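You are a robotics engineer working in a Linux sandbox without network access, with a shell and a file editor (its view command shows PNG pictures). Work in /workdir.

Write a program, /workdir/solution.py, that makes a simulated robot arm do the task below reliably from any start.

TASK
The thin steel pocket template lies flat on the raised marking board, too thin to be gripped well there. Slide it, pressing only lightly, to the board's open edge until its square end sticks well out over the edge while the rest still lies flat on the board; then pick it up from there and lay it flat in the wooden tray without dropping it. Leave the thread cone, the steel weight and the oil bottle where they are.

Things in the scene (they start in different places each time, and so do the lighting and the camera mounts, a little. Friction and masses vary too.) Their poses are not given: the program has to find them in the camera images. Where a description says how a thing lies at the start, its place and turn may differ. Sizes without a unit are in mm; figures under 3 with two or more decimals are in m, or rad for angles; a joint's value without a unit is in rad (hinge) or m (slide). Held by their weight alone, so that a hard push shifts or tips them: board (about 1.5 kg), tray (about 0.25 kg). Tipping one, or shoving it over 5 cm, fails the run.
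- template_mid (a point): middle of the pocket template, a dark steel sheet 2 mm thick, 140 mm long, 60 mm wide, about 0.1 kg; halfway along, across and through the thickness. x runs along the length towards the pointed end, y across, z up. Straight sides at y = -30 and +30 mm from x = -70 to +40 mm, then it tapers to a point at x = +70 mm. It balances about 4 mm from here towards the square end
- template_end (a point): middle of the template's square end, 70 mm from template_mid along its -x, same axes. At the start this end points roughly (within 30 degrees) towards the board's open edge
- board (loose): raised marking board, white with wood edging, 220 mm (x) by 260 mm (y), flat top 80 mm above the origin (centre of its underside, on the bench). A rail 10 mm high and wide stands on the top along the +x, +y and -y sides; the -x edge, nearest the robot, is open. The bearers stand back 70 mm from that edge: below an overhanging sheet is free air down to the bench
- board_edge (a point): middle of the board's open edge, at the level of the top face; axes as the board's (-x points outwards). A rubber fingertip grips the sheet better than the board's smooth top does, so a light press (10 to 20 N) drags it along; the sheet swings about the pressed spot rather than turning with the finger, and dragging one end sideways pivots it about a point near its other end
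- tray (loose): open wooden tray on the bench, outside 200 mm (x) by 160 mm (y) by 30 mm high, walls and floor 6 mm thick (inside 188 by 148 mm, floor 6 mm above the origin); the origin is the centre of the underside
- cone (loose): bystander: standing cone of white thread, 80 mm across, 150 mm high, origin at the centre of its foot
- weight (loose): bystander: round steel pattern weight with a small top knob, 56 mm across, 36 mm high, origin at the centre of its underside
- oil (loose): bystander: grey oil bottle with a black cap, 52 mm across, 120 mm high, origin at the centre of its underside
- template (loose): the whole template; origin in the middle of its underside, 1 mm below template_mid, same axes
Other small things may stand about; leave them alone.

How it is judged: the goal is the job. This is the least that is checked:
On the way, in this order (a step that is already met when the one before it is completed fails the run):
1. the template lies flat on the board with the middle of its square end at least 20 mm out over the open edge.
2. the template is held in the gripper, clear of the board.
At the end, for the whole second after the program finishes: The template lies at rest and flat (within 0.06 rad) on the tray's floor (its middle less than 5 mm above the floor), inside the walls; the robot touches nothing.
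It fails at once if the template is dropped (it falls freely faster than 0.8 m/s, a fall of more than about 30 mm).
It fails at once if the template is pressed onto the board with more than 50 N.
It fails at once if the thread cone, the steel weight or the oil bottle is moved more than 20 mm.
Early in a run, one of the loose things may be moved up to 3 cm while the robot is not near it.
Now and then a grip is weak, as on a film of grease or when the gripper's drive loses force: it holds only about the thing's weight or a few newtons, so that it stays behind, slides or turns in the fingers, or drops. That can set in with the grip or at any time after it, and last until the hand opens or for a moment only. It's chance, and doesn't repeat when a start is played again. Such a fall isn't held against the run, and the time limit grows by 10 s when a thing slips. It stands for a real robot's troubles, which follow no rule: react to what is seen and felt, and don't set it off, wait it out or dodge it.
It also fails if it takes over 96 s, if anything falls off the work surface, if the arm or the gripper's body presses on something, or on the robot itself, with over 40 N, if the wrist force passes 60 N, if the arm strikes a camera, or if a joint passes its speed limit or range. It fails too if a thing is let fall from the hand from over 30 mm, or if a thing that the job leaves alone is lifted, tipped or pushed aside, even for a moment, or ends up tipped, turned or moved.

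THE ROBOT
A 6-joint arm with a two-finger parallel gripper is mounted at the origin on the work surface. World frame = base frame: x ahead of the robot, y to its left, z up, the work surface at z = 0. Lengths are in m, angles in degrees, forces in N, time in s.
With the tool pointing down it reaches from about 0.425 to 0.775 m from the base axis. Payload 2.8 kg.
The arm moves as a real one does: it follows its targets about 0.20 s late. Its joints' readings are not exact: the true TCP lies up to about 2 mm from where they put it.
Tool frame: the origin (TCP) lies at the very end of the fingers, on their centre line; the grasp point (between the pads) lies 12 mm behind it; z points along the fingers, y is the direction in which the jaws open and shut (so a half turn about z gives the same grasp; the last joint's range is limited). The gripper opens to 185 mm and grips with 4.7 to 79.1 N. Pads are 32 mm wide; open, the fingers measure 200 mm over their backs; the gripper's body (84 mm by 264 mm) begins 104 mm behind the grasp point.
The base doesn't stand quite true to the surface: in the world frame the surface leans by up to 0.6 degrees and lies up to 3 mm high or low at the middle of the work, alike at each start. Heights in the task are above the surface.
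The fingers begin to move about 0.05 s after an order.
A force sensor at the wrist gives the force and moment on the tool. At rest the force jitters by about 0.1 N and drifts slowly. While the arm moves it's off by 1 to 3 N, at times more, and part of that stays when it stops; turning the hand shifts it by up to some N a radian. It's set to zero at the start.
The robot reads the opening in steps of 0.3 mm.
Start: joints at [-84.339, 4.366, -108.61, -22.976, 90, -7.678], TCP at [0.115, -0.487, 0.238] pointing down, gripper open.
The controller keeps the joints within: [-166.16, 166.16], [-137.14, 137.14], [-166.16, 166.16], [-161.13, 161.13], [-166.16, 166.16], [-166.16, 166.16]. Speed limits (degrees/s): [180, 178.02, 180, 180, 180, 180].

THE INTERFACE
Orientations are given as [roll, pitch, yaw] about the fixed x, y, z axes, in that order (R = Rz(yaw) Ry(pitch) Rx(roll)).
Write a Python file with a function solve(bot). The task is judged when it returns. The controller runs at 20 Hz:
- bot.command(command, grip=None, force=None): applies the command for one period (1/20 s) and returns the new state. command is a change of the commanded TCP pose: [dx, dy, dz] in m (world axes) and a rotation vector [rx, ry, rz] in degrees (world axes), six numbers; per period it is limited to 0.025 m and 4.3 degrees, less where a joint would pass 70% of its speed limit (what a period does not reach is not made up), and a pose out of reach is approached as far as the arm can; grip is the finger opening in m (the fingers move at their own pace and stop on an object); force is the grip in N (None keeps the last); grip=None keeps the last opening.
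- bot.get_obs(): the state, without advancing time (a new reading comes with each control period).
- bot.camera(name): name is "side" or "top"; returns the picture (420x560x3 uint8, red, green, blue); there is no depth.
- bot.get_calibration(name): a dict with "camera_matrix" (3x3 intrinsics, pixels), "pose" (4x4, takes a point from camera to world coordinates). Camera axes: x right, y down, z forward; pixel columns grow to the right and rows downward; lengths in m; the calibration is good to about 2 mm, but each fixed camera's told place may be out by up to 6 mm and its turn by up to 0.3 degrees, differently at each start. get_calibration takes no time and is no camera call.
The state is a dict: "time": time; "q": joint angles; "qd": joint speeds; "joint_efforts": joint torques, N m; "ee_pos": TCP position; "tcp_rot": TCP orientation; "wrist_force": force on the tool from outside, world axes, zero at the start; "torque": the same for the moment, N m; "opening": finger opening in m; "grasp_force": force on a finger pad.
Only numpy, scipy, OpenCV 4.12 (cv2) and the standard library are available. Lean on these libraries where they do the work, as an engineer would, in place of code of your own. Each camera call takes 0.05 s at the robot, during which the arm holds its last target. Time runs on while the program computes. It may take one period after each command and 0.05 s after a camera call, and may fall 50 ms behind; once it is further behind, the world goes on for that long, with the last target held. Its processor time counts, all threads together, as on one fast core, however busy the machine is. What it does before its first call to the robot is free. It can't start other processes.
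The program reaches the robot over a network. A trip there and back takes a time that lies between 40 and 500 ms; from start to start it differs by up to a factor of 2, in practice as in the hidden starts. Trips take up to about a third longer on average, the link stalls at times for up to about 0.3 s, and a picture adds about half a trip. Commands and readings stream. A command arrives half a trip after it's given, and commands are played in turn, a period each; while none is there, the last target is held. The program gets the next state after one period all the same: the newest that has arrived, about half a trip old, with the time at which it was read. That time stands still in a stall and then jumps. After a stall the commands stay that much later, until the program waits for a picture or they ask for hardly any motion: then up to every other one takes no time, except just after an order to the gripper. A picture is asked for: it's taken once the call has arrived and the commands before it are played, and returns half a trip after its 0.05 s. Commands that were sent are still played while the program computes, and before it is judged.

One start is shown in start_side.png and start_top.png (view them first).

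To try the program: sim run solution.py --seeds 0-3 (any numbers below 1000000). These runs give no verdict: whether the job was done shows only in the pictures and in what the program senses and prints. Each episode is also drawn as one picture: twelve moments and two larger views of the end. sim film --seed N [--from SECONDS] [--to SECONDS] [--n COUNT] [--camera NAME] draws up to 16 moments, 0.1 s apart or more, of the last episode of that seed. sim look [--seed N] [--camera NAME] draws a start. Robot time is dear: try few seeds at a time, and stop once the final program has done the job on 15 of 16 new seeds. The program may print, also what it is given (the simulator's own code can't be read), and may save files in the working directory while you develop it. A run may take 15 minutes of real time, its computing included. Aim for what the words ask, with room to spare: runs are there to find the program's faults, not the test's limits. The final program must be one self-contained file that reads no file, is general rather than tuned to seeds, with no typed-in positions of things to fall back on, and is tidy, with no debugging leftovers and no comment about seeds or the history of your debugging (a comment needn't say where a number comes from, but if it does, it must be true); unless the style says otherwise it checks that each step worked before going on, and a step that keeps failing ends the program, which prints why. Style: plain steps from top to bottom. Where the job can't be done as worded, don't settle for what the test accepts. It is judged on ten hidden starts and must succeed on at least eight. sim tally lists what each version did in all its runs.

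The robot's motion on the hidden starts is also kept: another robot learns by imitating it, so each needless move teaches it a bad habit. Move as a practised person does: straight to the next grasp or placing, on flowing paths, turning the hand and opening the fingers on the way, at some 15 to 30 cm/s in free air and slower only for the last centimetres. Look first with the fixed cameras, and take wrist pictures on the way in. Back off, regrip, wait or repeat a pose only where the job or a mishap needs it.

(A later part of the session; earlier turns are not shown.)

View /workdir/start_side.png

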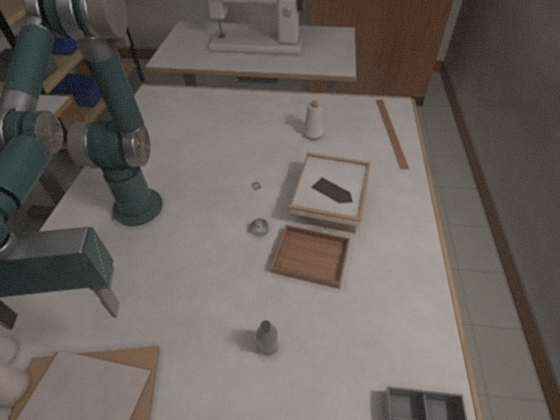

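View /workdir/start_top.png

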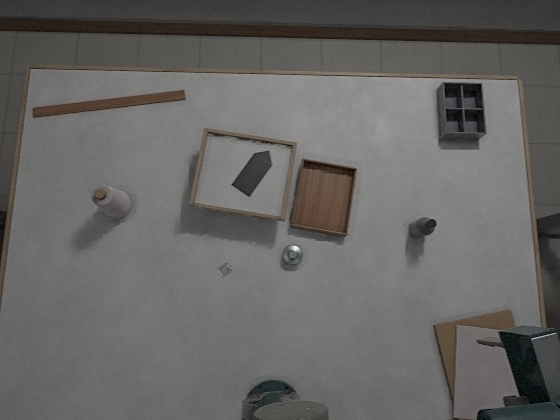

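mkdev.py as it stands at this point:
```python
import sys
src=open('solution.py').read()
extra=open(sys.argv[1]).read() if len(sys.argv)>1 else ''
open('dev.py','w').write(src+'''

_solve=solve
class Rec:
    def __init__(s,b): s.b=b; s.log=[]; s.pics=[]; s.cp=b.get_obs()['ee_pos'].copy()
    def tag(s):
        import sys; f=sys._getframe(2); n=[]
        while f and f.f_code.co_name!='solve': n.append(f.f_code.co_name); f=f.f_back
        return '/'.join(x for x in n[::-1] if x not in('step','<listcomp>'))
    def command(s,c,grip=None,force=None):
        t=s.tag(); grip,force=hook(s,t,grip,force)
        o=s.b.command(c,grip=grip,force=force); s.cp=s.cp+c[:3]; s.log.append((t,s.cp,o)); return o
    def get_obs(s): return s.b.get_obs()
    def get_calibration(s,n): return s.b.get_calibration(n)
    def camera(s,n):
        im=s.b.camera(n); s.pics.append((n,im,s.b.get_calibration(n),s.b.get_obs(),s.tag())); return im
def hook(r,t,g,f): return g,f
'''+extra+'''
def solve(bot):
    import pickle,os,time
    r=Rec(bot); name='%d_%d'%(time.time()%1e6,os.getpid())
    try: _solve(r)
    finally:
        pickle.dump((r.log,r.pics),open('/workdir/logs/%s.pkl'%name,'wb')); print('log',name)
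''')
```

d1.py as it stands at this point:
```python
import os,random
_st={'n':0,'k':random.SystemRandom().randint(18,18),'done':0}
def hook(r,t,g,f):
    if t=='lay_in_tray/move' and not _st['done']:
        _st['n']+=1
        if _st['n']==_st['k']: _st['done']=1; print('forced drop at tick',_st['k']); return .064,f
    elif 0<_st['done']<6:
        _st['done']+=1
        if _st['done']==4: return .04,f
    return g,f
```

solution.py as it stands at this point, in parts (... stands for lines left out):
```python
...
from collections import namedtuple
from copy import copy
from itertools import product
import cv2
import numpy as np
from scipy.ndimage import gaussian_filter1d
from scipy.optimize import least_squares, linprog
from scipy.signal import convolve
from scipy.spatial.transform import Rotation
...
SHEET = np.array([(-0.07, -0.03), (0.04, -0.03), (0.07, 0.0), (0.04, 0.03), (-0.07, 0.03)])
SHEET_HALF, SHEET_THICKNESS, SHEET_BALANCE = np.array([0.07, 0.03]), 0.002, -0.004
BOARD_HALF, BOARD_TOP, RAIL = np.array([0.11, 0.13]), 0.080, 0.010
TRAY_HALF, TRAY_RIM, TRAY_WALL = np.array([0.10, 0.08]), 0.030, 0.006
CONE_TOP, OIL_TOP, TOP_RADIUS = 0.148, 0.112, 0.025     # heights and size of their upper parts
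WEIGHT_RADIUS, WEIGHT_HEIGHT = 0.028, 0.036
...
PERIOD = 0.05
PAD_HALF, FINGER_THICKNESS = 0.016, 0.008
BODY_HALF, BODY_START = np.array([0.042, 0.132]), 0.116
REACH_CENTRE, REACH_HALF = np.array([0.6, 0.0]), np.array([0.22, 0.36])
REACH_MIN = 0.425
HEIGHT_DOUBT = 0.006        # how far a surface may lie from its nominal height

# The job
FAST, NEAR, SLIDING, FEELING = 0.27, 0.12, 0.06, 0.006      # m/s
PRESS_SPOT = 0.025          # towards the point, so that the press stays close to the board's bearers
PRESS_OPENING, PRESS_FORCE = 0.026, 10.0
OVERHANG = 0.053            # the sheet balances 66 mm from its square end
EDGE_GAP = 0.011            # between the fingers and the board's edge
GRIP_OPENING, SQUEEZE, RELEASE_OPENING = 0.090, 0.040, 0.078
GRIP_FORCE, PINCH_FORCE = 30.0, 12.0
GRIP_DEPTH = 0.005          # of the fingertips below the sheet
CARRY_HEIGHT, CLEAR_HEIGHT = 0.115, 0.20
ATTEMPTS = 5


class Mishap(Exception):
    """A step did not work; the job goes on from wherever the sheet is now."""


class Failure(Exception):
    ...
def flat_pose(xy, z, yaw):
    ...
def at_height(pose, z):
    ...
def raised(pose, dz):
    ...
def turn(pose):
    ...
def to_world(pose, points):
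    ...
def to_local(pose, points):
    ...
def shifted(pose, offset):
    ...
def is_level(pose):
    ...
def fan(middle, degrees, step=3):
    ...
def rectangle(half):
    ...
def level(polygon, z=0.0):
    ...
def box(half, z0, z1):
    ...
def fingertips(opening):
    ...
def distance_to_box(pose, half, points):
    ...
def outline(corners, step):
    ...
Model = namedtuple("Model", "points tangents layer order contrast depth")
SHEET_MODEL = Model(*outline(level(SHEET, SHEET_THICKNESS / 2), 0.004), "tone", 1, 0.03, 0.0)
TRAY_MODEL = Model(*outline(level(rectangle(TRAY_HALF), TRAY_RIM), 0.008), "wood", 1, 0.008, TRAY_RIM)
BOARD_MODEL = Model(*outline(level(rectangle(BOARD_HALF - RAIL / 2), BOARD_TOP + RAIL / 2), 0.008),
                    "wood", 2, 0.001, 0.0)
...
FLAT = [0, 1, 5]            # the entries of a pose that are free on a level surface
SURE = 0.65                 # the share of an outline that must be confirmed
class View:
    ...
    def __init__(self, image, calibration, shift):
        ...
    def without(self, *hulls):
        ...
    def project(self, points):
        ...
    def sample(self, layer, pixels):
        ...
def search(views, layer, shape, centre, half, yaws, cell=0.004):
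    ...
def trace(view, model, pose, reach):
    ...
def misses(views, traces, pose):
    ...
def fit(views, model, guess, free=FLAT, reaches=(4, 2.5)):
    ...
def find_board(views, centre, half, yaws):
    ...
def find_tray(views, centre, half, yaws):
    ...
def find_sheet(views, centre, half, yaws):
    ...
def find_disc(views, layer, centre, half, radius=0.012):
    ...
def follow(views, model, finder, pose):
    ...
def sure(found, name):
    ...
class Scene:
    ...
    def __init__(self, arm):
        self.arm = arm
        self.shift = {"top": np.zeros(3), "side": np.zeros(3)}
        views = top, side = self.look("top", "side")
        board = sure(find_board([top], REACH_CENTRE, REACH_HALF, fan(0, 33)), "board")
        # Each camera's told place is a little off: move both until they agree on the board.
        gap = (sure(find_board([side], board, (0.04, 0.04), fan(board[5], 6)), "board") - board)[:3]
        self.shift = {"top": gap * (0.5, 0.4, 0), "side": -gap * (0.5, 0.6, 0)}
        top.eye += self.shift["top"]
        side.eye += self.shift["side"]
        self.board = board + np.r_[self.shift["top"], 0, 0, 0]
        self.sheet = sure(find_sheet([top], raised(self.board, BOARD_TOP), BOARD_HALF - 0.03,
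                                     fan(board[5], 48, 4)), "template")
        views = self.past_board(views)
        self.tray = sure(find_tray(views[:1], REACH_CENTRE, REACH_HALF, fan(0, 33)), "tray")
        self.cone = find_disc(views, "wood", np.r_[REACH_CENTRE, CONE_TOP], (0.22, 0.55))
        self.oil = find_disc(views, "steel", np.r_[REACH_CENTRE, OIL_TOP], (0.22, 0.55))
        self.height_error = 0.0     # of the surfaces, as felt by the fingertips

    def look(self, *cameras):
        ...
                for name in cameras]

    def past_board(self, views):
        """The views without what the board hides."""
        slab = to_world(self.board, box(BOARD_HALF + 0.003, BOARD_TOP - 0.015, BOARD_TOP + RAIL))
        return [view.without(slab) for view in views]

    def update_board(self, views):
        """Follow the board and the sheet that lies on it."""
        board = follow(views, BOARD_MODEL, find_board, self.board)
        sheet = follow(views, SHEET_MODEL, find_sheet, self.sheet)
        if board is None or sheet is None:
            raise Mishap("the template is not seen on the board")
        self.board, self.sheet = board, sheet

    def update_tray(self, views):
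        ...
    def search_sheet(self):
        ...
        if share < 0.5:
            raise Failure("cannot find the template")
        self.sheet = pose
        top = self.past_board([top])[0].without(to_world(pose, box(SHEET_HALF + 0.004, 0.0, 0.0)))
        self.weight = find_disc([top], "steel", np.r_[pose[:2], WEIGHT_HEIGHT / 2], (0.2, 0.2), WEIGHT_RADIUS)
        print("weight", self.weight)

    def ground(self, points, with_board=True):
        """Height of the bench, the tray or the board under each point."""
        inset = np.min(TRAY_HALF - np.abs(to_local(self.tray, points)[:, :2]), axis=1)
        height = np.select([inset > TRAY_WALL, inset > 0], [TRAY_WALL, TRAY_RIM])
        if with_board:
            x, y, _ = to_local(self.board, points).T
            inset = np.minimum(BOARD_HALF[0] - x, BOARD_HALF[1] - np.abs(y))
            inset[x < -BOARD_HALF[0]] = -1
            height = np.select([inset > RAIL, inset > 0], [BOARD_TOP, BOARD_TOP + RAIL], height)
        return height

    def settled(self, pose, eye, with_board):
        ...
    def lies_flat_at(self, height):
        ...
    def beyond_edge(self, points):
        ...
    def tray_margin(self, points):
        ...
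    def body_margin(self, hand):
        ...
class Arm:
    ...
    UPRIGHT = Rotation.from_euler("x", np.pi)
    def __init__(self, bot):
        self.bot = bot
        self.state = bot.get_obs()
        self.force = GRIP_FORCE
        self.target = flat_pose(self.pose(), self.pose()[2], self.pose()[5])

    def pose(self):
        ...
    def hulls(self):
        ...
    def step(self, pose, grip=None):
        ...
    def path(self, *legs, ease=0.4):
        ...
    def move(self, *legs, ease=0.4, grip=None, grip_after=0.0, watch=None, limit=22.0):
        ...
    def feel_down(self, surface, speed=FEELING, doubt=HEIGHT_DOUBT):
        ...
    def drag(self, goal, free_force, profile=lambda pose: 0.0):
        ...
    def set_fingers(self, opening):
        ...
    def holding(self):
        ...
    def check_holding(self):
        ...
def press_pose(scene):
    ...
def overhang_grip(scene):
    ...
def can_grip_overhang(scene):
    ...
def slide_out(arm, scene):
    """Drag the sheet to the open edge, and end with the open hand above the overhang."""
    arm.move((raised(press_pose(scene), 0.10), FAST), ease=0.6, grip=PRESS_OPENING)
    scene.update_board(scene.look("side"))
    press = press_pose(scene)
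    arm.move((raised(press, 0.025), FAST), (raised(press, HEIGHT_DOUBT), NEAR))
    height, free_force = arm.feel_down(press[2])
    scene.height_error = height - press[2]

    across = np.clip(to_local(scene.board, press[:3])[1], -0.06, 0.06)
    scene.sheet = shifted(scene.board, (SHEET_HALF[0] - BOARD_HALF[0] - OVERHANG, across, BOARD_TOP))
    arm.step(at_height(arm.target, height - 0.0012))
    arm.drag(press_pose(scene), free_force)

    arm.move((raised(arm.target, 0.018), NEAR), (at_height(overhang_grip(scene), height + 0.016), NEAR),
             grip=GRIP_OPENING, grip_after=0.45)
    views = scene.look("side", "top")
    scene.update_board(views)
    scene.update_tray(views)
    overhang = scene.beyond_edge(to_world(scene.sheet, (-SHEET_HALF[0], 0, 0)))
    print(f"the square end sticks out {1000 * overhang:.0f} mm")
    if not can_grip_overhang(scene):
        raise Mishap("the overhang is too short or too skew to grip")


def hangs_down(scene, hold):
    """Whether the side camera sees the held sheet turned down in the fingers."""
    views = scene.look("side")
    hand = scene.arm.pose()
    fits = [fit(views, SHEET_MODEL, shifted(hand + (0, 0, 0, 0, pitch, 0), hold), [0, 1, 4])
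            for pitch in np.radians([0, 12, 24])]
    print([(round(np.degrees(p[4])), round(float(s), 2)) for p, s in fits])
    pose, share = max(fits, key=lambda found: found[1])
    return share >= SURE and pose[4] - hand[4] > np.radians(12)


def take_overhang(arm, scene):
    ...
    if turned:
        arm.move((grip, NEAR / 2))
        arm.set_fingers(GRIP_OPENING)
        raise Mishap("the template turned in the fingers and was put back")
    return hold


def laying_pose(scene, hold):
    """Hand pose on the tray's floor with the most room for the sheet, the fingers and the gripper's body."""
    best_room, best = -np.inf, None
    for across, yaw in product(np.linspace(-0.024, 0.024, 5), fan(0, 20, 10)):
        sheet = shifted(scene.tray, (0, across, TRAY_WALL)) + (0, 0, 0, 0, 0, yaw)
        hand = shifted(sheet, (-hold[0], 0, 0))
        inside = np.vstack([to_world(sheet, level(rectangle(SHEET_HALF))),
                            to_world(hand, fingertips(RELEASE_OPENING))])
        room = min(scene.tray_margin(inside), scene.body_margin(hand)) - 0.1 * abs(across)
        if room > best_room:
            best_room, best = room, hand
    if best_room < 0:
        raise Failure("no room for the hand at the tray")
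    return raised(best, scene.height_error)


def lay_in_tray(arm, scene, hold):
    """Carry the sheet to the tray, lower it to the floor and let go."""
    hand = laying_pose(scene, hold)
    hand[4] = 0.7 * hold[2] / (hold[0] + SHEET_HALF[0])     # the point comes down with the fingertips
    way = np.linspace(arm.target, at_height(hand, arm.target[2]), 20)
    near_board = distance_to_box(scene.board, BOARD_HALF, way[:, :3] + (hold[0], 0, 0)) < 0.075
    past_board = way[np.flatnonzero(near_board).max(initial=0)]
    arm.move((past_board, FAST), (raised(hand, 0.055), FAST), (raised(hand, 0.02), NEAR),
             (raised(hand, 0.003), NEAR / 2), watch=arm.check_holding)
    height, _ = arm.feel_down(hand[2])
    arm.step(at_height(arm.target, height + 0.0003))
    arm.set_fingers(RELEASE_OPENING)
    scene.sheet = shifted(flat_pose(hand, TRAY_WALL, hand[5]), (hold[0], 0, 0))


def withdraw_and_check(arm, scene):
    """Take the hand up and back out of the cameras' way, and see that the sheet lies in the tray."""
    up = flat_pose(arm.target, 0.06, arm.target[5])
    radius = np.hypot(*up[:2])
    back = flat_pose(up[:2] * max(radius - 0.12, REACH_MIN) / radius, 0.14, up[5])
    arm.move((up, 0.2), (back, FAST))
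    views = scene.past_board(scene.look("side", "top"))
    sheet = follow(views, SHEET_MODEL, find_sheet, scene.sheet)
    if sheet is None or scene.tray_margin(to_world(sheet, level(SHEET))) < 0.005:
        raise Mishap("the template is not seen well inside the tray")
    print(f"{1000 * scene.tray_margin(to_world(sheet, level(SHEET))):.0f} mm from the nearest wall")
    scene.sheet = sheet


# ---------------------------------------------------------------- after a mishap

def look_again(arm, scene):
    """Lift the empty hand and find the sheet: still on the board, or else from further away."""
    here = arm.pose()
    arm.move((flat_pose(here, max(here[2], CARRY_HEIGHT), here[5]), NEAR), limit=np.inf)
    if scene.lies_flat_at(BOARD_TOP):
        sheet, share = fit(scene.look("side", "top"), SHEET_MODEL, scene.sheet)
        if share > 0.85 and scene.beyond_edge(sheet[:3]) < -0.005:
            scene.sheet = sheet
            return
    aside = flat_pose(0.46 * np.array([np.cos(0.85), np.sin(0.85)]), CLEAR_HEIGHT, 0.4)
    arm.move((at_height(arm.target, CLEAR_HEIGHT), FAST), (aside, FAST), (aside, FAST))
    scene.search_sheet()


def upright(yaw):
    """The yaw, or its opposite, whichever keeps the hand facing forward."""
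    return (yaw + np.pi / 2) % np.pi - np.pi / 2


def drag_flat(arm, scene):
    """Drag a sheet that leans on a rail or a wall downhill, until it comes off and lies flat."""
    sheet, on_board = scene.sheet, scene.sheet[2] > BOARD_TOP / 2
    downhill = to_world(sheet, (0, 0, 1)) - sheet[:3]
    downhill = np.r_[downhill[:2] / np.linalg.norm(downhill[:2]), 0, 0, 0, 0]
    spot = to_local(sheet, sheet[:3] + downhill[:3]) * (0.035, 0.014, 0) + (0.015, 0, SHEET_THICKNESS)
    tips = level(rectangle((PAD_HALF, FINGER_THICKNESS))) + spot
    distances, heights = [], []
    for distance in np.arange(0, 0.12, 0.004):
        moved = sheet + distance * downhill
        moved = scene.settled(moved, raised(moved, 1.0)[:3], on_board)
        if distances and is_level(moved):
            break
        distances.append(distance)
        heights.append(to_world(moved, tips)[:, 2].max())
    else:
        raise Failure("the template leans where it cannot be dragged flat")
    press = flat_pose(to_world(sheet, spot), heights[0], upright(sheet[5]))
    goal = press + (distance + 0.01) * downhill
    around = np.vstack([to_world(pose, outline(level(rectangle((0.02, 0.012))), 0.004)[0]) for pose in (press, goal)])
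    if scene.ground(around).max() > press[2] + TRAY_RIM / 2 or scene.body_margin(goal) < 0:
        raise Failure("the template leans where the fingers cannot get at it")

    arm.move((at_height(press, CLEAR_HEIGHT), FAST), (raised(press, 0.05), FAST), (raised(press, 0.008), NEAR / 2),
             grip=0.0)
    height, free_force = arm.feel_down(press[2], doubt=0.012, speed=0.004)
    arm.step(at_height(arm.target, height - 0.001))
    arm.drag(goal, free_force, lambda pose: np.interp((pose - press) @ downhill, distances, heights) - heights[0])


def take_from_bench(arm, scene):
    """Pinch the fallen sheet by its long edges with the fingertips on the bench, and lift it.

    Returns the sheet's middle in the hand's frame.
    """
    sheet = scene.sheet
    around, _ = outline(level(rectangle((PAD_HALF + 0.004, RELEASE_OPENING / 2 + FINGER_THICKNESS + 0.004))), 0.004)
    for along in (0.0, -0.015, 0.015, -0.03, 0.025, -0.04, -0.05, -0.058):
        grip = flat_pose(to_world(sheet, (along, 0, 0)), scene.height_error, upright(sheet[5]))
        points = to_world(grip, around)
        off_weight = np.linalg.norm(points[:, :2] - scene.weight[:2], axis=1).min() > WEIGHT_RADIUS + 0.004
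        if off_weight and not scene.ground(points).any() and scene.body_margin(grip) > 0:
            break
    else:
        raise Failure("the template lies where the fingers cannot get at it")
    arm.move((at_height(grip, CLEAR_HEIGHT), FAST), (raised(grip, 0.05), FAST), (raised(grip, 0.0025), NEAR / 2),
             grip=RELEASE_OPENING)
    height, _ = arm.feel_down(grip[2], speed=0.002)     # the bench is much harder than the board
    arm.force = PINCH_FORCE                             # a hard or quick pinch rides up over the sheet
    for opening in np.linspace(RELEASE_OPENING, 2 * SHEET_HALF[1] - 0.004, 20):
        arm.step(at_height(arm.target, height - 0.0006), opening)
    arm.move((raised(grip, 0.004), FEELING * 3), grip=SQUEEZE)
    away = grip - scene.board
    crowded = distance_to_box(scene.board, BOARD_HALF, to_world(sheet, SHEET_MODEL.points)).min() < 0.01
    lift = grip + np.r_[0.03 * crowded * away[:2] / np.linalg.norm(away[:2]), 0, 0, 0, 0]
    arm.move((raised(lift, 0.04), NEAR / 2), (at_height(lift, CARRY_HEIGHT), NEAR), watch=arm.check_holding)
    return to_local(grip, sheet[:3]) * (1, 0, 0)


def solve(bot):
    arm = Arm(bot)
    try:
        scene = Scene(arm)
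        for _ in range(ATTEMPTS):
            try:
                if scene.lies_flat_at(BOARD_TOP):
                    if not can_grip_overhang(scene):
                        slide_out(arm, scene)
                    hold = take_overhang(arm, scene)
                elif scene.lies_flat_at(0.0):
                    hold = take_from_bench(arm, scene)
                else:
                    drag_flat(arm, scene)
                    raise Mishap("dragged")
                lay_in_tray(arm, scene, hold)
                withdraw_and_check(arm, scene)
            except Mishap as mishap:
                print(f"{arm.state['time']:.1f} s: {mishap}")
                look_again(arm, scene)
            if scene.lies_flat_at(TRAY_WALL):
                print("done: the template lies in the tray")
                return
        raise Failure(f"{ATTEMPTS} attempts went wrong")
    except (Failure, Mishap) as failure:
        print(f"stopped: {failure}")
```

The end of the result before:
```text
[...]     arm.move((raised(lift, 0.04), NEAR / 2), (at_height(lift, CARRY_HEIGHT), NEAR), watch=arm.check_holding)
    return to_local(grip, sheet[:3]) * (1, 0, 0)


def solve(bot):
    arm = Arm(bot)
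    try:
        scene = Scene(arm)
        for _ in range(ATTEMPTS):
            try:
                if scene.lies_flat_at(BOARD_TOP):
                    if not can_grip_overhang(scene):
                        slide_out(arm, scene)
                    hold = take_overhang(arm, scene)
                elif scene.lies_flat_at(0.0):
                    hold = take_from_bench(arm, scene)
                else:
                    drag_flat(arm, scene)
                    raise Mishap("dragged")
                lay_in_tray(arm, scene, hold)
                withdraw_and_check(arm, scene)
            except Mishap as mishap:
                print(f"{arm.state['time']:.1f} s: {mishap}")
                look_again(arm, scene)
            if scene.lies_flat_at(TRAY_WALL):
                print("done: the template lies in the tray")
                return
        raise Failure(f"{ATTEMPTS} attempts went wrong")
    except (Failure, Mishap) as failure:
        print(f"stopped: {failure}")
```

```bash
cd /workdir; python3 - <<'E'
s=open('solution.py').read()
def rep(a,b):
    global s
    assert s.count(a)==1,(s.count(a),a)
    s=s.replace(a,b)
def between(a,b,new):
    global s
    i=s.index(a); j=s.index(b,i) if b else len(s)
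    s=s[:i]+new+s[j:]
rep("OVERHANG = 0.053 ","OVERHANG = 0.051 ")
rep("ATTEMPTS = 5","ASIDE = np.array([0.30, 0.345, CLEAR_HEIGHT, 0.0, 0.0, 0.4])   # here the arm is out of both cameras' way\nATTEMPTS = 6")
between("        gap = (sure(","        self.shift = {\"top\": gap",'''        from_side, share = find_board([side], board, (0.03, 0.03), fan(board[5], 6))
        gap = (from_side - board)[:3] if share >= SURE else np.zeros(3)
''')
rep('''        self.height_error = 0.0     # of''','''        self.weight = None          # looked for only when the sheet has fallen
        self.height_error = 0.0     # of''')
between("    def update_board","    def ground",'''    def follow_board(self, views):
        """Follow the board and the sheet that lies on it. Returns whether both were seen."""
        board = follow(views, BOARD_MODEL, find_board, self.board)
        sheet = follow(views, SHEET_MODEL, find_sheet, self.sheet)
        if board is None or sheet is None:
            return False
        self.board, self.sheet = board, sheet
        return True

    def follow_tray(self, views):
        """Follow the tray and the tall things that may stand beside it. Returns whether it was seen."""
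        views = self.past_board(views)
        tray = follow(views, TRAY_MODEL, find_tray, self.tray)
        if tray is None:
            return False
        self.tray = tray
        self.cone = find_disc(views, "wood", self.cone, (0.04, 0.04))
        self.oil = find_disc(views, "steel", self.oil, (0.04, 0.04))
        return True

    def search_board_and_tray(self, views):
        self.board = sure(find_board(views, self.board, (0.05, 0.05), fan(self.board[5], 15)), "board")
        self.tray = sure(find_tray(self.past_board(views), self.tray, (0.06, 0.06), fan(self.tray[5], 21)), "tray")

    def search_sheet(self, top, side):
        """Find the sheet wherever it has come to rest, on the board or below it, and the weight if it is near."""
        top = top.without(to_world(flat_pose(self.oil, 0.0, 0.0), box((0.03, 0.03), 0.0, OIL_TOP)))
        below = self.past_board([top, side])
        fits = []
        for height, views in ((BOARD_TOP, [top, side]), (TRAY_WALL, below)):
            pose, _ = find_sheet(views[:1], np.r_[REACH_CENTRE - (0.05, 0), height], REACH_HALF, fan(0, 180, 5))
            for _ in range(4):
                pose, _ = fit(views[:1], SHEET_MODEL, self.settled(pose, top.eye, height == BOARD_TOP))
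            fits.append(fit(views, SHEET_MODEL, pose, reaches=(2.5,)))
        pose, share = max(fits, key=lambda found: found[1])
        if share < 0.5:
            raise Failure("cannot find the template")
        self.sheet = pose
        bench = below[0].without(to_world(pose, level(rectangle(SHEET_HALF + 0.004))))
        self.weight = find_disc([bench], "steel", np.r_[pose[:2], WEIGHT_HEIGHT / 2], (0.2, 0.2), WEIGHT_RADIUS)

''')
rep("        self.force = GRIP_FORCE\n        self.target","        self.force = GRIP_FORCE\n        self.hold = np.zeros(3)     # the middle of the sheet's underside in the hand's frame, while it is held\n        self.target")
rep('''    scene.update_board(scene.look("side"))
''','''    if not scene.follow_board(scene.look("side")):
        raise Mishap("the template is not seen under the hand")
''')
rep('''    scene.update_board(views)
    scene.update_tray(views)
''','''    if not (scene.follow_board(views) and scene.follow_tray(views)):
        raise Mishap("the template or the tray is not seen after the slide")
''')
between("def hangs_down","def laying_pose",'''def hangs_down(arm, views):
    """Whether the held sheet is seen to have turned down in the fingers."""
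    hand = arm.pose()
    fits = [fit(views, SHEET_MODEL, shifted(hand + (0, 0, 0, 0, pitch, 0), arm.hold), free=[0, 1, 4])
            for pitch in np.radians([0, 12, 24])]
    pose, share = max(fits, key=lambda found: found[1])
    return share >= SURE and pose[4] - hand[4] > np.radians(12)


def take_overhang(arm, scene):
    """Grip the overhang, lift the sheet off the board and see that it has come along level."""
    grip = overhang_grip(scene)
    arm.hold, arm.force = to_local(grip, scene.sheet[:3]), GRIP_FORCE
    grip = raised(grip, scene.height_error - 0.001)
    arm.move((raised(grip, 0.018), FAST), (grip, NEAR / 2), grip=GRIP_OPENING)
    arm.set_fingers(SQUEEZE)
    arm.check_holding()
    arm.move((at_height(grip, CARRY_HEIGHT), NEAR), watch=arm.check_holding)
    views = scene.look("side")
    arm.check_holding()
    if hangs_down(arm, views):
        arm.move((grip, NEAR / 2))
        arm.set_fingers(GRIP_OPENING)
        raise Mishap("the template turned in the fingers and was put back")
    tray, share = find_tray(scene.past_board(views), scene.tray, (0.04, 0.04), fan(scene.tray[5], 8, 4))
    if share > 0.85 and np.linalg.norm(tray[:2] - scene.tray[:2]) > 0.012:      # it was moved since the slide
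        scene.tray = tray


''')
rep('''def lay_in_tray(arm, scene, hold):
    """Carry the sheet to the tray, lower it to the floor and let go."""
''','''def lay_in_tray(arm, scene):
    """Carry the sheet to the tray, lower it to the floor and let go."""
    hold = arm.hold
''')
rep('''    print(f"{1000 * scene.tray_margin(to_world(sheet, level(SHEET))):.0f} mm from the nearest wall")
''','')
between("def look_again","def upright",'''def look_again(arm, scene):
    """Lift the hand and find things anew: from where it is if the sheet stayed behind, or else from aside."""
    here = arm.pose()
    arm.move((flat_pose(here, max(here[2], CARRY_HEIGHT), here[5]), NEAR), limit=np.inf)
    if not arm.holding() and scene.lies_flat_at(BOARD_TOP) and np.linalg.norm(here[:2] - scene.sheet[:2]) < 0.08:
        views = scene.look("side", "top")
        if scene.follow_board(views) and scene.follow_tray(views):
            return
    arm.move((at_height(arm.target, CLEAR_HEIGHT), FAST), (ASIDE, FAST))
    views = scene.look("top", "side")
    scene.search_board_and_tray(views)
    if not arm.holding():
        scene.search_sheet(*views)


''')
rep("    press = flat_pose(to_world(sheet, spot), heights[0], upright(sheet[5]))\n","    heights = np.minimum.accumulate(heights)\n    press = flat_pose(to_world(sheet, spot), heights[0], upright(sheet[5]))\n")
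rep('''on the bench, and lift it.

    Returns the sheet's middle in the hand's frame.
    """''','''on the bench, and lift it."""''')
rep('''    arm.force = PINCH_FORCE                             # a hard''','''    arm.hold = to_local(grip, sheet[:3]) * (1, 0, 0)
    arm.force = PINCH_FORCE                             # a hard''')
rep("    return to_local(grip, sheet[:3]) * (1, 0, 0)\n","")
rep('''    away = grip - scene.board
''','''    away = grip - scene.board                           # it may lie partly under the board's top
''')
between("def solve(bot)",None,'''# ---------------------------------------------------------------- the job

def attempt(arm, scene):
    """Do what is left of the job from where the sheet is now."""
    if not arm.holding():
        if scene.lies_flat_at(BOARD_TOP):
            if not can_grip_overhang(scene):
                slide_out(arm, scene)
            take_overhang(arm, scene)
        elif scene.lies_flat_at(0.0):
            take_from_bench(arm, scene)
        else:
            drag_flat(arm, scene)
            look_again(arm, scene)
            return
    lay_in_tray(arm, scene)
    withdraw_and_check(arm, scene)


def solve(bot):
    arm = Arm(bot)
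    try:
        scene = Scene(arm)
        for _ in range(ATTEMPTS):
            try:
                attempt(arm, scene)
            except Mishap as mishap:
                print(f"at {arm.state['time']:.1f} s: {mishap}")
                look_again(arm, scene)
            if scene.lies_flat_at(TRAY_WALL) and not arm.holding():
                margin = scene.tray_margin(to_world(scene.sheet, level(SHEET)))
                print(f"done: the template lies flat in the tray with {1000 * margin:.0f} mm to spare")
                return
        raise Failure(f"the template is not in the tray after {ATTEMPTS} attempts")
    except (Failure, Mishap) as failure:
        print(f"stopped: {failure}")
''')
open('solution.py','w').write(s)
E
cat > t7.py <<'E'
exec(open('solution.py').read())
import pickle,glob
class B:
    def __init__(s,pics): s.p=pics; s.i=0
    def camera(s,n):
        s.cur=s.p[s.i]; s.i+=1; assert s.cur[0]==n; return s.cur[1]
    def get_calibration(s,n): return s.cur[2]
    def get_obs(s): return getattr(s,'cur',s.p[0])[3]
for f in sorted(glob.glob('logs/*')):
    log,pics=pickle.load(open(f,'rb')); b=B(pics); a=Arm(b); sc=Scene(a); t0=sc.tray.copy(); b0=sc.board.copy(); s0=sc.sheet.copy();c0=sc.cone.copy();o0=sc.oil.copy()
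    d=lambda p,q:1000*np.linalg.norm(p[:2]-q[:2])
    v=sc.look('side'); sc.follow_board(v); t1,q1=find_tray(sc.past_board(v),t0,(.04,.04),fan(t0[5],8,4)); r='board %.0f sheet %.0f | hover(%.1fs) %.0f(%.2f)'%(d(sc.board,b0),d(sc.sheet,s0),a.state['time'],d(t1,t0),q1)
    v=sc.look('side','top'); ok=sc.follow_tray(v); r+=' post %s %.0f (%.2f) cone %.0f oil %.0f'%(ok,d(sc.tray,t0),fit(sc.past_board(v),TRAY_MODEL,sc.tray)[1],d(sc.cone,c0),d(sc.oil,o0))
    v=sc.look('side'); t2,q2=find_tray(sc.past_board(v),sc.tray,(.04,.04),fan(sc.tray[5],8,4)); r+=' lift %.0f(%.2f)'%(d(t2,sc.tray),q2)
    print(f[5:-4],r,'body %.0f'%(1000*sc.body_margin(laying_pose(sc,np.array([.046,0,.005])))), np.round(sc.oil[:2],2))
E
python3 t7.py; sim tally
```

```text
214755_5337 board 0 sheet 5 | hover(4.5s) 20(1.00) post True 19 (1.00) cone 0 oil 4 lift 1(1.00) body 52 [0.56 0.42]
214755_5338 board 1 sheet 3 | hover(3.4s) 41(0.31) post True 23 (0.98) cone 0 oil 0 lift 4(0.99) body 120 [ 0.46 -0.41]
214831_7577 board 1 sheet 5 | hover(3.7s) 40(0.00) post True 26 (0.99) cone 0 oil 0 lift 2(1.00) body 140 [ 0.55 -0.43]
214831_7582 board 1 sheet 3 | hover(4.5s) 25(0.97) post True 28 (0.93) cone 4 oil 0 lift 3(0.97) body 149 [ 0.46 -0.47]
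214831_7584 board 0 sheet 2 | hover(4.7s) 23(1.00) post True 24 (0.99) cone 0 oil 4 lift 1(1.00) body 149 [0.5  0.43]
214831_7585 board 0 sheet 3 | hover(3.7s) 22(0.29) post True 20 (1.00) cone 0 oil 0 lift 3(1.00) body 120 [0.51 0.4 ]
214842_8751 board 1 sheet 1 | hover(3.7s) 44(0.55) post True 30 (1.00) cone 0 oil 0 lift 1(1.00) body 130 [ 0.48 -0.45]
214842_8754 board 0 sheet 4 | hover(4.3s) 3(1.00) post True 21 (0.97) cone 0 oil 6 lift 1(1.00) body 18 [ 0.48 -0.37]
214844_8975 board 1 sheet 1 | hover(4.5s) 25(1.00) post True 24 (1.00) cone 0 oil 0 lift 2(1.00) body 118 [0.52 0.42]
214844_8978 board 0 sheet 3 | hover(4.0s) 27(1.00) post True 28 (1.00) cone 0 oil 0 lift 54(0.00) body 136 [ 0.49 -0.4 ]
215053_15802 board 0 sheet 3 | hover(4.0s) 27(1.00) post True 28 (1.00) cone 0 oil 0 lift 54(0.00) body 136 [ 0.49 -0.4 ]
215053_15803 board 0 sheet 1 | hover(4.7s) 30(1.00) post True 30 (1.00) cone 0 oil 4 lift 1(1.00) body 120 [0.5  0.45]
215053_15806 board 1 sheet 2 | hover(4.6s) 20(1.00) post True 20 (1.00) cone 4 oil 0 lift 1(1.00) body 109 [ 0.55 -0.44]
215053_15807 board 1 sheet 2 | hover(4.6s) 25(1.00) post True 24 (1.00) cone 18 oil 0 lift 1(1.00) body 118 [ 0.5  -0.39]
215063_17128 board 0 sheet 5 | hover(3.4s) 57(0.00) post True 18 (1.00) cone 0 oil 0 lift 1(1.00) body 106 [0.49 0.44]
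215064_17455 board 1 sheet 2 | hover(3.4s) 42(0.14) post True 26 (1.00) cone 0 oil 0 lift 2(1.00) body 161 [ 0.51 -0.42]
215069_18553 board 1 sheet 5 | hover(3.3s) 25(0.19) post True 18 (0.98) cone 0 oil 0 lift 1(0.97) body 65 [ 0.53 -0.43]
215070_18609 board 1 sheet 3 | hover(5.0s) 24(1.00) post True 22 (0.99) cone 13 oil 0 lift 2(1.00) body 123 [ 0.54 -0.45]
215074_19378 board 0 sheet 2 | hover(3.8s) 24(0.53) post True 19 (0.94) cone 0 oil 0 lift 26(0.62) body 56 [ 0.48 -0.39]
215078_20050 board 0 sheet 1 | hover(4.4s) 22(1.00) post True 21 (1.00) cone 0 oil 0 lift 1(1.00) body 59 [ 0.46 -0.41]
215083_20606 board 1 sheet 2 | hover(3.3s) 39(0.12) post True 23 (0.99) cone 0 oil 4 lift 1(1.00) body 118 [ 0.48 -0.45]
215083_20610 board 0 sheet 3 | hover(4.3s) 29(0.96) post True 29 (0.94) cone 0 oil 0 lift 2(0.99) body 73 [ 0.5  -0.38]
215090_21445 board 1 sheet 5 | hover(3.7s) 38(0.00) post True 30 (0.99) cone 0 oil 0 lift 38(0.47) body 76 [0.5  0.39]
215090_21457 board 0 sheet 2 | hover(3.6s) 28(0.82) post True 23 (0.97) cone 0 oil 4 lift 5(1.00) body 69 [0.45 0.38]
215094_21992 board 0 sheet 2 | hover(4.9s) 14(0.96) post True 14 (0.97) cone 0 oil 0 lift 0(0.97) body 89 [0.48 0.41]
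215096_22188 board 1 sheet 5 | hover(4.2s) 21(1.00) post True 22 (1.00) cone 0 oil 0 lift 0(1.00) body 120 [0.52 0.44]
215144_1664 board 0 sheet 0 | hover(4.5s) 29(1.00) post True 28 (0.97) cone 0 oil 0 lift 2(0.99) body 88 [ 0.48 -0.41]
215144_1665 board 0 sheet 2 | hover(4.3s) 24(0.94) post True 26 (1.00) cone 0 oil 0 lift 1(1.00) body 121 [ 0.57 -0.42]
215144_1666 board 0 sheet 0 | hover(4.8s) 25(0.90) post True 25 (0.95) cone 0 oil 14 lift 1(0.92) body 97 [0.51 0.45]
215144_1668 board 2 sheet 2 | hover(4.3s) 19(1.00) post True 19 (0.99) cone 0 oil 4 lift 0(1.00) body 184 [0.43 0.41]
215157_4169 board 0 sheet 1 | hover(4.7s) 19(1.00) post True 20 (1.00) cone 14 oil 0 lift 1(1.00) body 54 [ 0.52 -0.37]
215158_4256 board 1 sheet 1 | hover(4.6s) 15(0.99) post True 15 (0.98) cone 4 oil 0 lift 0(1.00) body 112 [ 0.56 -0.38]
215159_4296 board 0 sheet 2 | hover(4.7s) 21(0.99) post True 22 (0.99) cone 4 oil 0 lift 1(0.99) body 64 [ 0.47 -0.44]
215163_4911 board 1 sheet 1 | hover(4.5s) 22(1.00) post True 22 (1.00) cone 0 oil 0 lift 1(1.00) body 36 [ 0.53 -0.39]
215273_13356 board 0 sheet 0 | hover(4.8s) 25(0.90) post True 25 (0.95) cone 0 oil 14 lift 1(0.92) body 97 [0.51 0.45]
215294_14888 board 1 sheet 1 | hover(4.5s) 22(1.00) post True 22 (1.00) cone 0 oil 0 lift 1(1.00) body 36 [ 0.53 -0.39]
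215316_16374 board 0 sheet 0 | hover(4.5s) 29(1.00) post True 28 (0.97) cone 0 oil 0 lift 2(1.00) body 88 [ 0.48 -0.41]
215352_18874 board 0 sheet 2 | hover(4.7s) 21(0.99) post True 22 (0.99) cone 4 oil 0 lift 1(0.99) body 64 [ 0.47 -0.44]
version 1, grab.py: 2 runs, on seeds 0-1; peak wrist force 0 N, highest fall 0 mm, largest shift of a thing to be left alone 0 mm
version 2, grab.py: 14 runs, on seeds 2-15; peak wrist force 0 N, highest fall 0 mm, largest shift of a thing to be left alone 0 mm
version 3, e1.py: 1 runs, on seeds 6; peak wrist force 24 N, highest fall 2 mm, largest shift of a thing to be left alone 0 mm
version 4, dev.py: 2 runs, on seeds 2-3; peak wrist force 28 N, highest fall 0 mm, largest shift of a thing to be left alone 0 mm
version 5, dev.py: 8 runs, on seeds 20-27; peak wrist force 16 N, highest fall 1 mm, largest shift of a thing to be left alone 0 mm
version 6, dev.py: 16 runs, on seeds 27-42; peak wrist force 17 N, highest fall 1 mm, largest shift of a thing to be left alone 0 mm
version 7, dev.py: 8 runs, on seeds 43-50; peak wrist force 61 N, highest fall 45 mm, largest shift of a thing to be left alone 0 mm
version 8, dev_44.py: 1 runs, on seeds 44; peak wrist force 22 N, highest fall 21 mm, largest shift of a thing to be left alone 0 mm
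version 9, dev_50.py: 1 runs, on seeds 50; peak wrist force 15 N, highest fall 45 mm, largest shift of a thing to be left alone 0 mm
version 10, dev_43.py: 1 runs, on seeds 43; peak wrist force 14 N, highest fall 15 mm, largest shift of a thing to be left alone 0 mm
version 11, dev_49.py: 1 runs, on seeds 49; peak wrist force 22 N, highest fall 30 mm, largest shift of a thing to be left alone 0 mm
The program as it stands hasn't run.
```

```bash
cd /workdir; sed 's/LO,HI/16,24/' drop.py > d1.py; python3 mkdev.py d1.py; sim run dev.py --seeds 51-58 | grep -v -e printed -e drawn
cat > d2.py <<'E'
import random
_i=Scene.__init__
def _init(self,arm):
    _i(self,arm); a=random.SystemRandom().uniform(0,6.28); self.sheet=self.sheet+(.03*np.cos(a),.03*np.sin(a),0,0,0,0)
Scene.__init__=_init
_st={'n':0}; _where=random.SystemRandom().choice(['lift','carry']); _len=random.SystemRandom().choice([2,3])
def hook(r,t,g,f):
    if (t=='attempt/take_overhang/move' and r.log[-1][2]['grasp_force']>5 or 0<_st['n']<30) if _where=='lift' else t=='attempt/lay_in_tray/move':
        _st['n']+=1
        if _st['n']==10: print('loosen',_where,_len); return .0602,4.7
        if 10<_st['n']<10+_len: return None,4.7
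        if _st['n']==10+_len: return .04,f
    return g,f
E
python3 mkdev.py d2.py;  sim run dev.py --seeds 60-63 | grep -v -e printed -e drawn
```

```text
seed 51: ran (18.82 s, 0.1 s of it while the program computed)
  peaks (forces smoothed over 0.04 s; joint_speed as a share of its limit): {'wrist_N': 14.54, 'joint_speed': 0.25}
    the square end sticks out 48 mm
    done: the template lies flat in the tray with 20 mm to spare
    log 215503_20501
seed 52: ran (18.66 s, 0.1 s of it while the program computed)
  peaks (forces smoothed over 0.04 s; joint_speed as a share of its limit): {'wrist_N': 16.06, 'joint_speed': 0.25}
    the square end sticks out 52 mm
    done: the template lies flat in the tray with 20 mm to spare
    log 215503_20503
seed 53: ran (18.38 s, 0.09 s of it while the program computed)
  peaks (forces smoothed over 0.04 s; joint_speed as a share of its limit): {'wrist_N': 14.64, 'joint_speed': 0.28}
    the square end sticks out 52 mm
    done: the template lies flat in the tray with 20 mm to spare
    log 215503_20504
seed 54: ran (18.63 s, 0.09 s of it while the program computed)
  peaks (forces smoothed over 0.04 s; joint_speed as a share of its limit): {'wrist_N': 15.36, 'joint_speed': 0.28}
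    the square end sticks out 50 mm
    done: the template lies flat in the tray with 23 mm to spare
    log 215503_20505
seed 55: ran (18.31 s, 0.09 s of it while the program computed)
  peaks (forces smoothed over 0.04 s; joint_speed as a share of its limit): {'wrist_N': 14.86, 'joint_speed': 0.26}
    the square end sticks out 47 mm
    done: the template lies flat in the tray with 20 mm to spare
    log 215516_21976
seed 56: ran (19.16 s, 0.1 s of it while the program computed)
  peaks (forces smoothed over 0.04 s; joint_speed as a share of its limit): {'wrist_N': 14.87, 'joint_speed': 0.25}
    the square end sticks out 53 mm
    done: the template lies flat in the tray with 18 mm to spare
    log 215516_22113
seed 57: ran (19.59 s, 0.1 s of it while the program computed)
  peaks (forces smoothed over 0.04 s; joint_speed as a share of its limit): {'wrist_N': 14.48, 'joint_speed': 0.25}
    the square end sticks out 54 mm
    done: the template lies flat in the tray with 20 mm to spare
    log 215516_22145
seed 58: ran (18.86 s, 0.09 s of it while the program computed)
  peaks (forces smoothed over 0.04 s; joint_speed as a share of its limit): {'wrist_N': 14.64, 'joint_speed': 0.27}
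    the square end sticks out 53 mm
    done: the template lies flat in the tray with 23 mm to spare
    log 215517_22253
8 run
seed 60: ran (19.57 s, 0.15 s of it while the program computed)
  peaks (forces smoothed over 0.04 s; joint_speed as a share of its limit): {'wrist_N': 17.75, 'joint_speed': 0.28}
    the square end sticks out 52 mm
    loosen carry 3
    done: the template lies flat in the tray with 19 mm to spare
    log 215534_28924
seed 61: ran (21.73 s, 0.1 s of it while the program computed)
  peaks (forces smoothed over 0.04 s; joint_speed as a share of its limit): {'wrist_N': 14.79, 'joint_speed': 0.25}
    the square end sticks out 50 mm
    loosen lift 3
    at 11.6 s: the template is not between the fingers
    done: the template lies flat in the tray with 20 mm to spare
    log 215534_28928
seed 62: ran (18.19 s, 0.09 s of it while the program computed)
  peaks (forces smoothed over 0.04 s; joint_speed as a share of its limit): {'wrist_N': 15.05, 'joint_speed': 0.23}
    the square end sticks out 49 mm
    loosen lift 2
    done: the template lies flat in the tray with 22 mm to spare
    log 215534_28925
seed 63: ran (18.98 s, 0.09 s of it while the program computed)
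  peaks (forces smoothed over 0.04 s; joint_speed as a share of its limit): {'wrist_N': 14.74, 'joint_speed': 0.25}
    the square end sticks out 51 mm
    loosen lift 2
    done: the template lies flat in the tray with 23 mm to spare
    log 215534_28926
4 run
```

```bash
cd /workdir; sed -i "s#t=='lay_in_tray/move'#t=='attempt/lay_in_tray/move'#" drop.py; sed 's/LO,HI/16,24/' drop.py > d1.py; python3 mkdev.py d1.py; sim run dev.py --seeds 51-58 | grep -v -e printed -e drawn
cat > d3.py <<'E'
_h=hangs_down; _c=[]
def hangs_down(arm,views):
    if _c: return _h(arm,views)
    _c.append(1); t=arm.target.copy(); arm.move((t+(0,0,.01,0,.33,0),NEAR)); arm.move((arm.target,NEAR))
    v=[View(arm.bot.camera('side'),arm.bot.get_calibration('side'),0).without(*arm.hulls())]
    p=arm.pose; arm.pose=lambda:p()*(1,1,1,1,0,1); r=_h(arm,v); arm.pose=p; print('tilted 19 deg seen as hanging:',r)
    arm.move((t,NEAR)); return r
E
python3 mkdev.py d3.py;  sim run dev.py --seeds 32,34 | grep -v -e printed -e drawn
```

```text
seed 51: ran (18.75 s, 0.14 s of it while the program computed)
  peaks (forces smoothed over 0.04 s; joint_speed as a share of its limit): {'wrist_N': 14.54, 'joint_speed': 0.22}
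    the square end sticks out 48 mm
    forced drop at tick 20
    at 13.3 s: the template is not between the fingers
    stopped: cannot make out the tray
    log 215562_1223
seed 52: ran (21.28 s, 0.26 s of it while the program computed)
  peaks (forces smoothed over 0.04 s; joint_speed as a share of its limit): {'wrist_N': 16.06, 'joint_speed': 0.22}
    the square end sticks out 52 mm
    at 11.8 s: the template is not between the fingers
    forced drop at tick 23
    at 16.1 s: the template is not between the fingers
    stopped: the template lies where the fingers cannot get at it
    log 215562_1227
seed 53: ran (18.22 s, 0.27 s of it while the program computed)
  peaks (forces smoothed over 0.04 s; joint_speed as a share of its limit): {'wrist_N': 14.64, 'joint_speed': 0.25}
    the square end sticks out 52 mm
    forced drop at tick 22
    at 13.3 s: the template is not between the fingers
    stopped: the template lies where the fingers cannot get at it
    log 215562_1225
seed 54: ran (42.05 s, 0.42 s of it while the program computed)
  peaks (forces smoothed over 0.04 s; joint_speed as a share of its limit): {'wrist_N': 16.47, 'joint_speed': 0.29}
    the square end sticks out 50 mm
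    forced drop at tick 23
    at 13.2 s: the template is not between the fingers
    at 23.9 s: the template is not between the fingers
    done: the template lies flat in the tray with 23 mm to spare
    log 215562_1226
seed 55: ran (69.61 s, 1.07 s of it while the program computed)
  peaks (forces smoothed over 0.04 s; joint_speed as a share of its limit): {'wrist_N': 19.01, 'joint_speed': 0.35}
    the square end sticks out 47 mm
    forced drop at tick 18
    at 12.5 s: the template is not between the fingers
    at 23.2 s: the template is not between the fingers
    at 33.5 s: the hand met something on its way
    at 43.7 s: the template is not between the fingers
    at 53.9 s: the template is not between the fingers
    at 64.4 s: the template is not between the fingers
    stopped: the template is not in the tray after 6 attempts
    log 215572_2145
seed 56: ran (19.67 s, 0.29 s of it while the program computed)
  peaks (forces smoothed over 0.04 s; joint_speed as a share of its limit): {'wrist_N': 14.87, 'joint_speed': 0.25}
    the square end sticks out 52 mm
    forced drop at tick 21
    at 13.9 s: the template is not between the fingers
    stopped: the template lies where the fingers cannot get at it
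    log 215573_2219
seed 57: ran (32.5 s, 0.25 s of it while the program computed)
  peaks (forces smoothed over 0.04 s; joint_speed as a share of its limit): {'wrist_N': 14.49, 'joint_speed': 0.29}
    the square end sticks out 54 mm
    forced drop at tick 22
    at 13.8 s: the template is not between the fingers
    done: the template lies flat in the tray with 22 mm to spare
    log 215576_2384
seed 58: ran (18.77 s, 0.28 s of it while the program computed)
  peaks (forces smoothed over 0.04 s; joint_speed as a share of its limit): {'wrist_N': 14.64, 'joint_speed': 0.25}
    the square end sticks out 53 mm
    forced drop at tick 21
    at 13.3 s: the template is not between the fingers
    stopped: the template lies where the fingers cannot get at it
    log 215584_3073
8 run
seed 32: ran (25.42 s, 0.09 s of it while the program computed)
  peaks (forces smoothed over 0.04 s; joint_speed as a share of its limit): {'wrist_N': 14.68, 'joint_speed': 0.48}
    the square end sticks out 49 mm
    tilted 19 deg seen as hanging: True
    at 15.2 s: the template turned in the fingers and was put back
    done: the template lies flat in the tray with 20 mm to spare
    log 215616_8698
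seed 34: ran (28.35 s, 0.09 s of it while the program computed)
  peaks (forces smoothed over 0.04 s; joint_speed as a share of its limit): {'wrist_N': 14.28, 'joint_speed': 0.49}
    the square end sticks out 52 mm
    tilted 19 deg seen as hanging: True
    at 17.6 s: the template turned in the fingers and was put back
    done: the template lies flat in the tray with 23 mm to spare
    log 215616_8699
2 run
```

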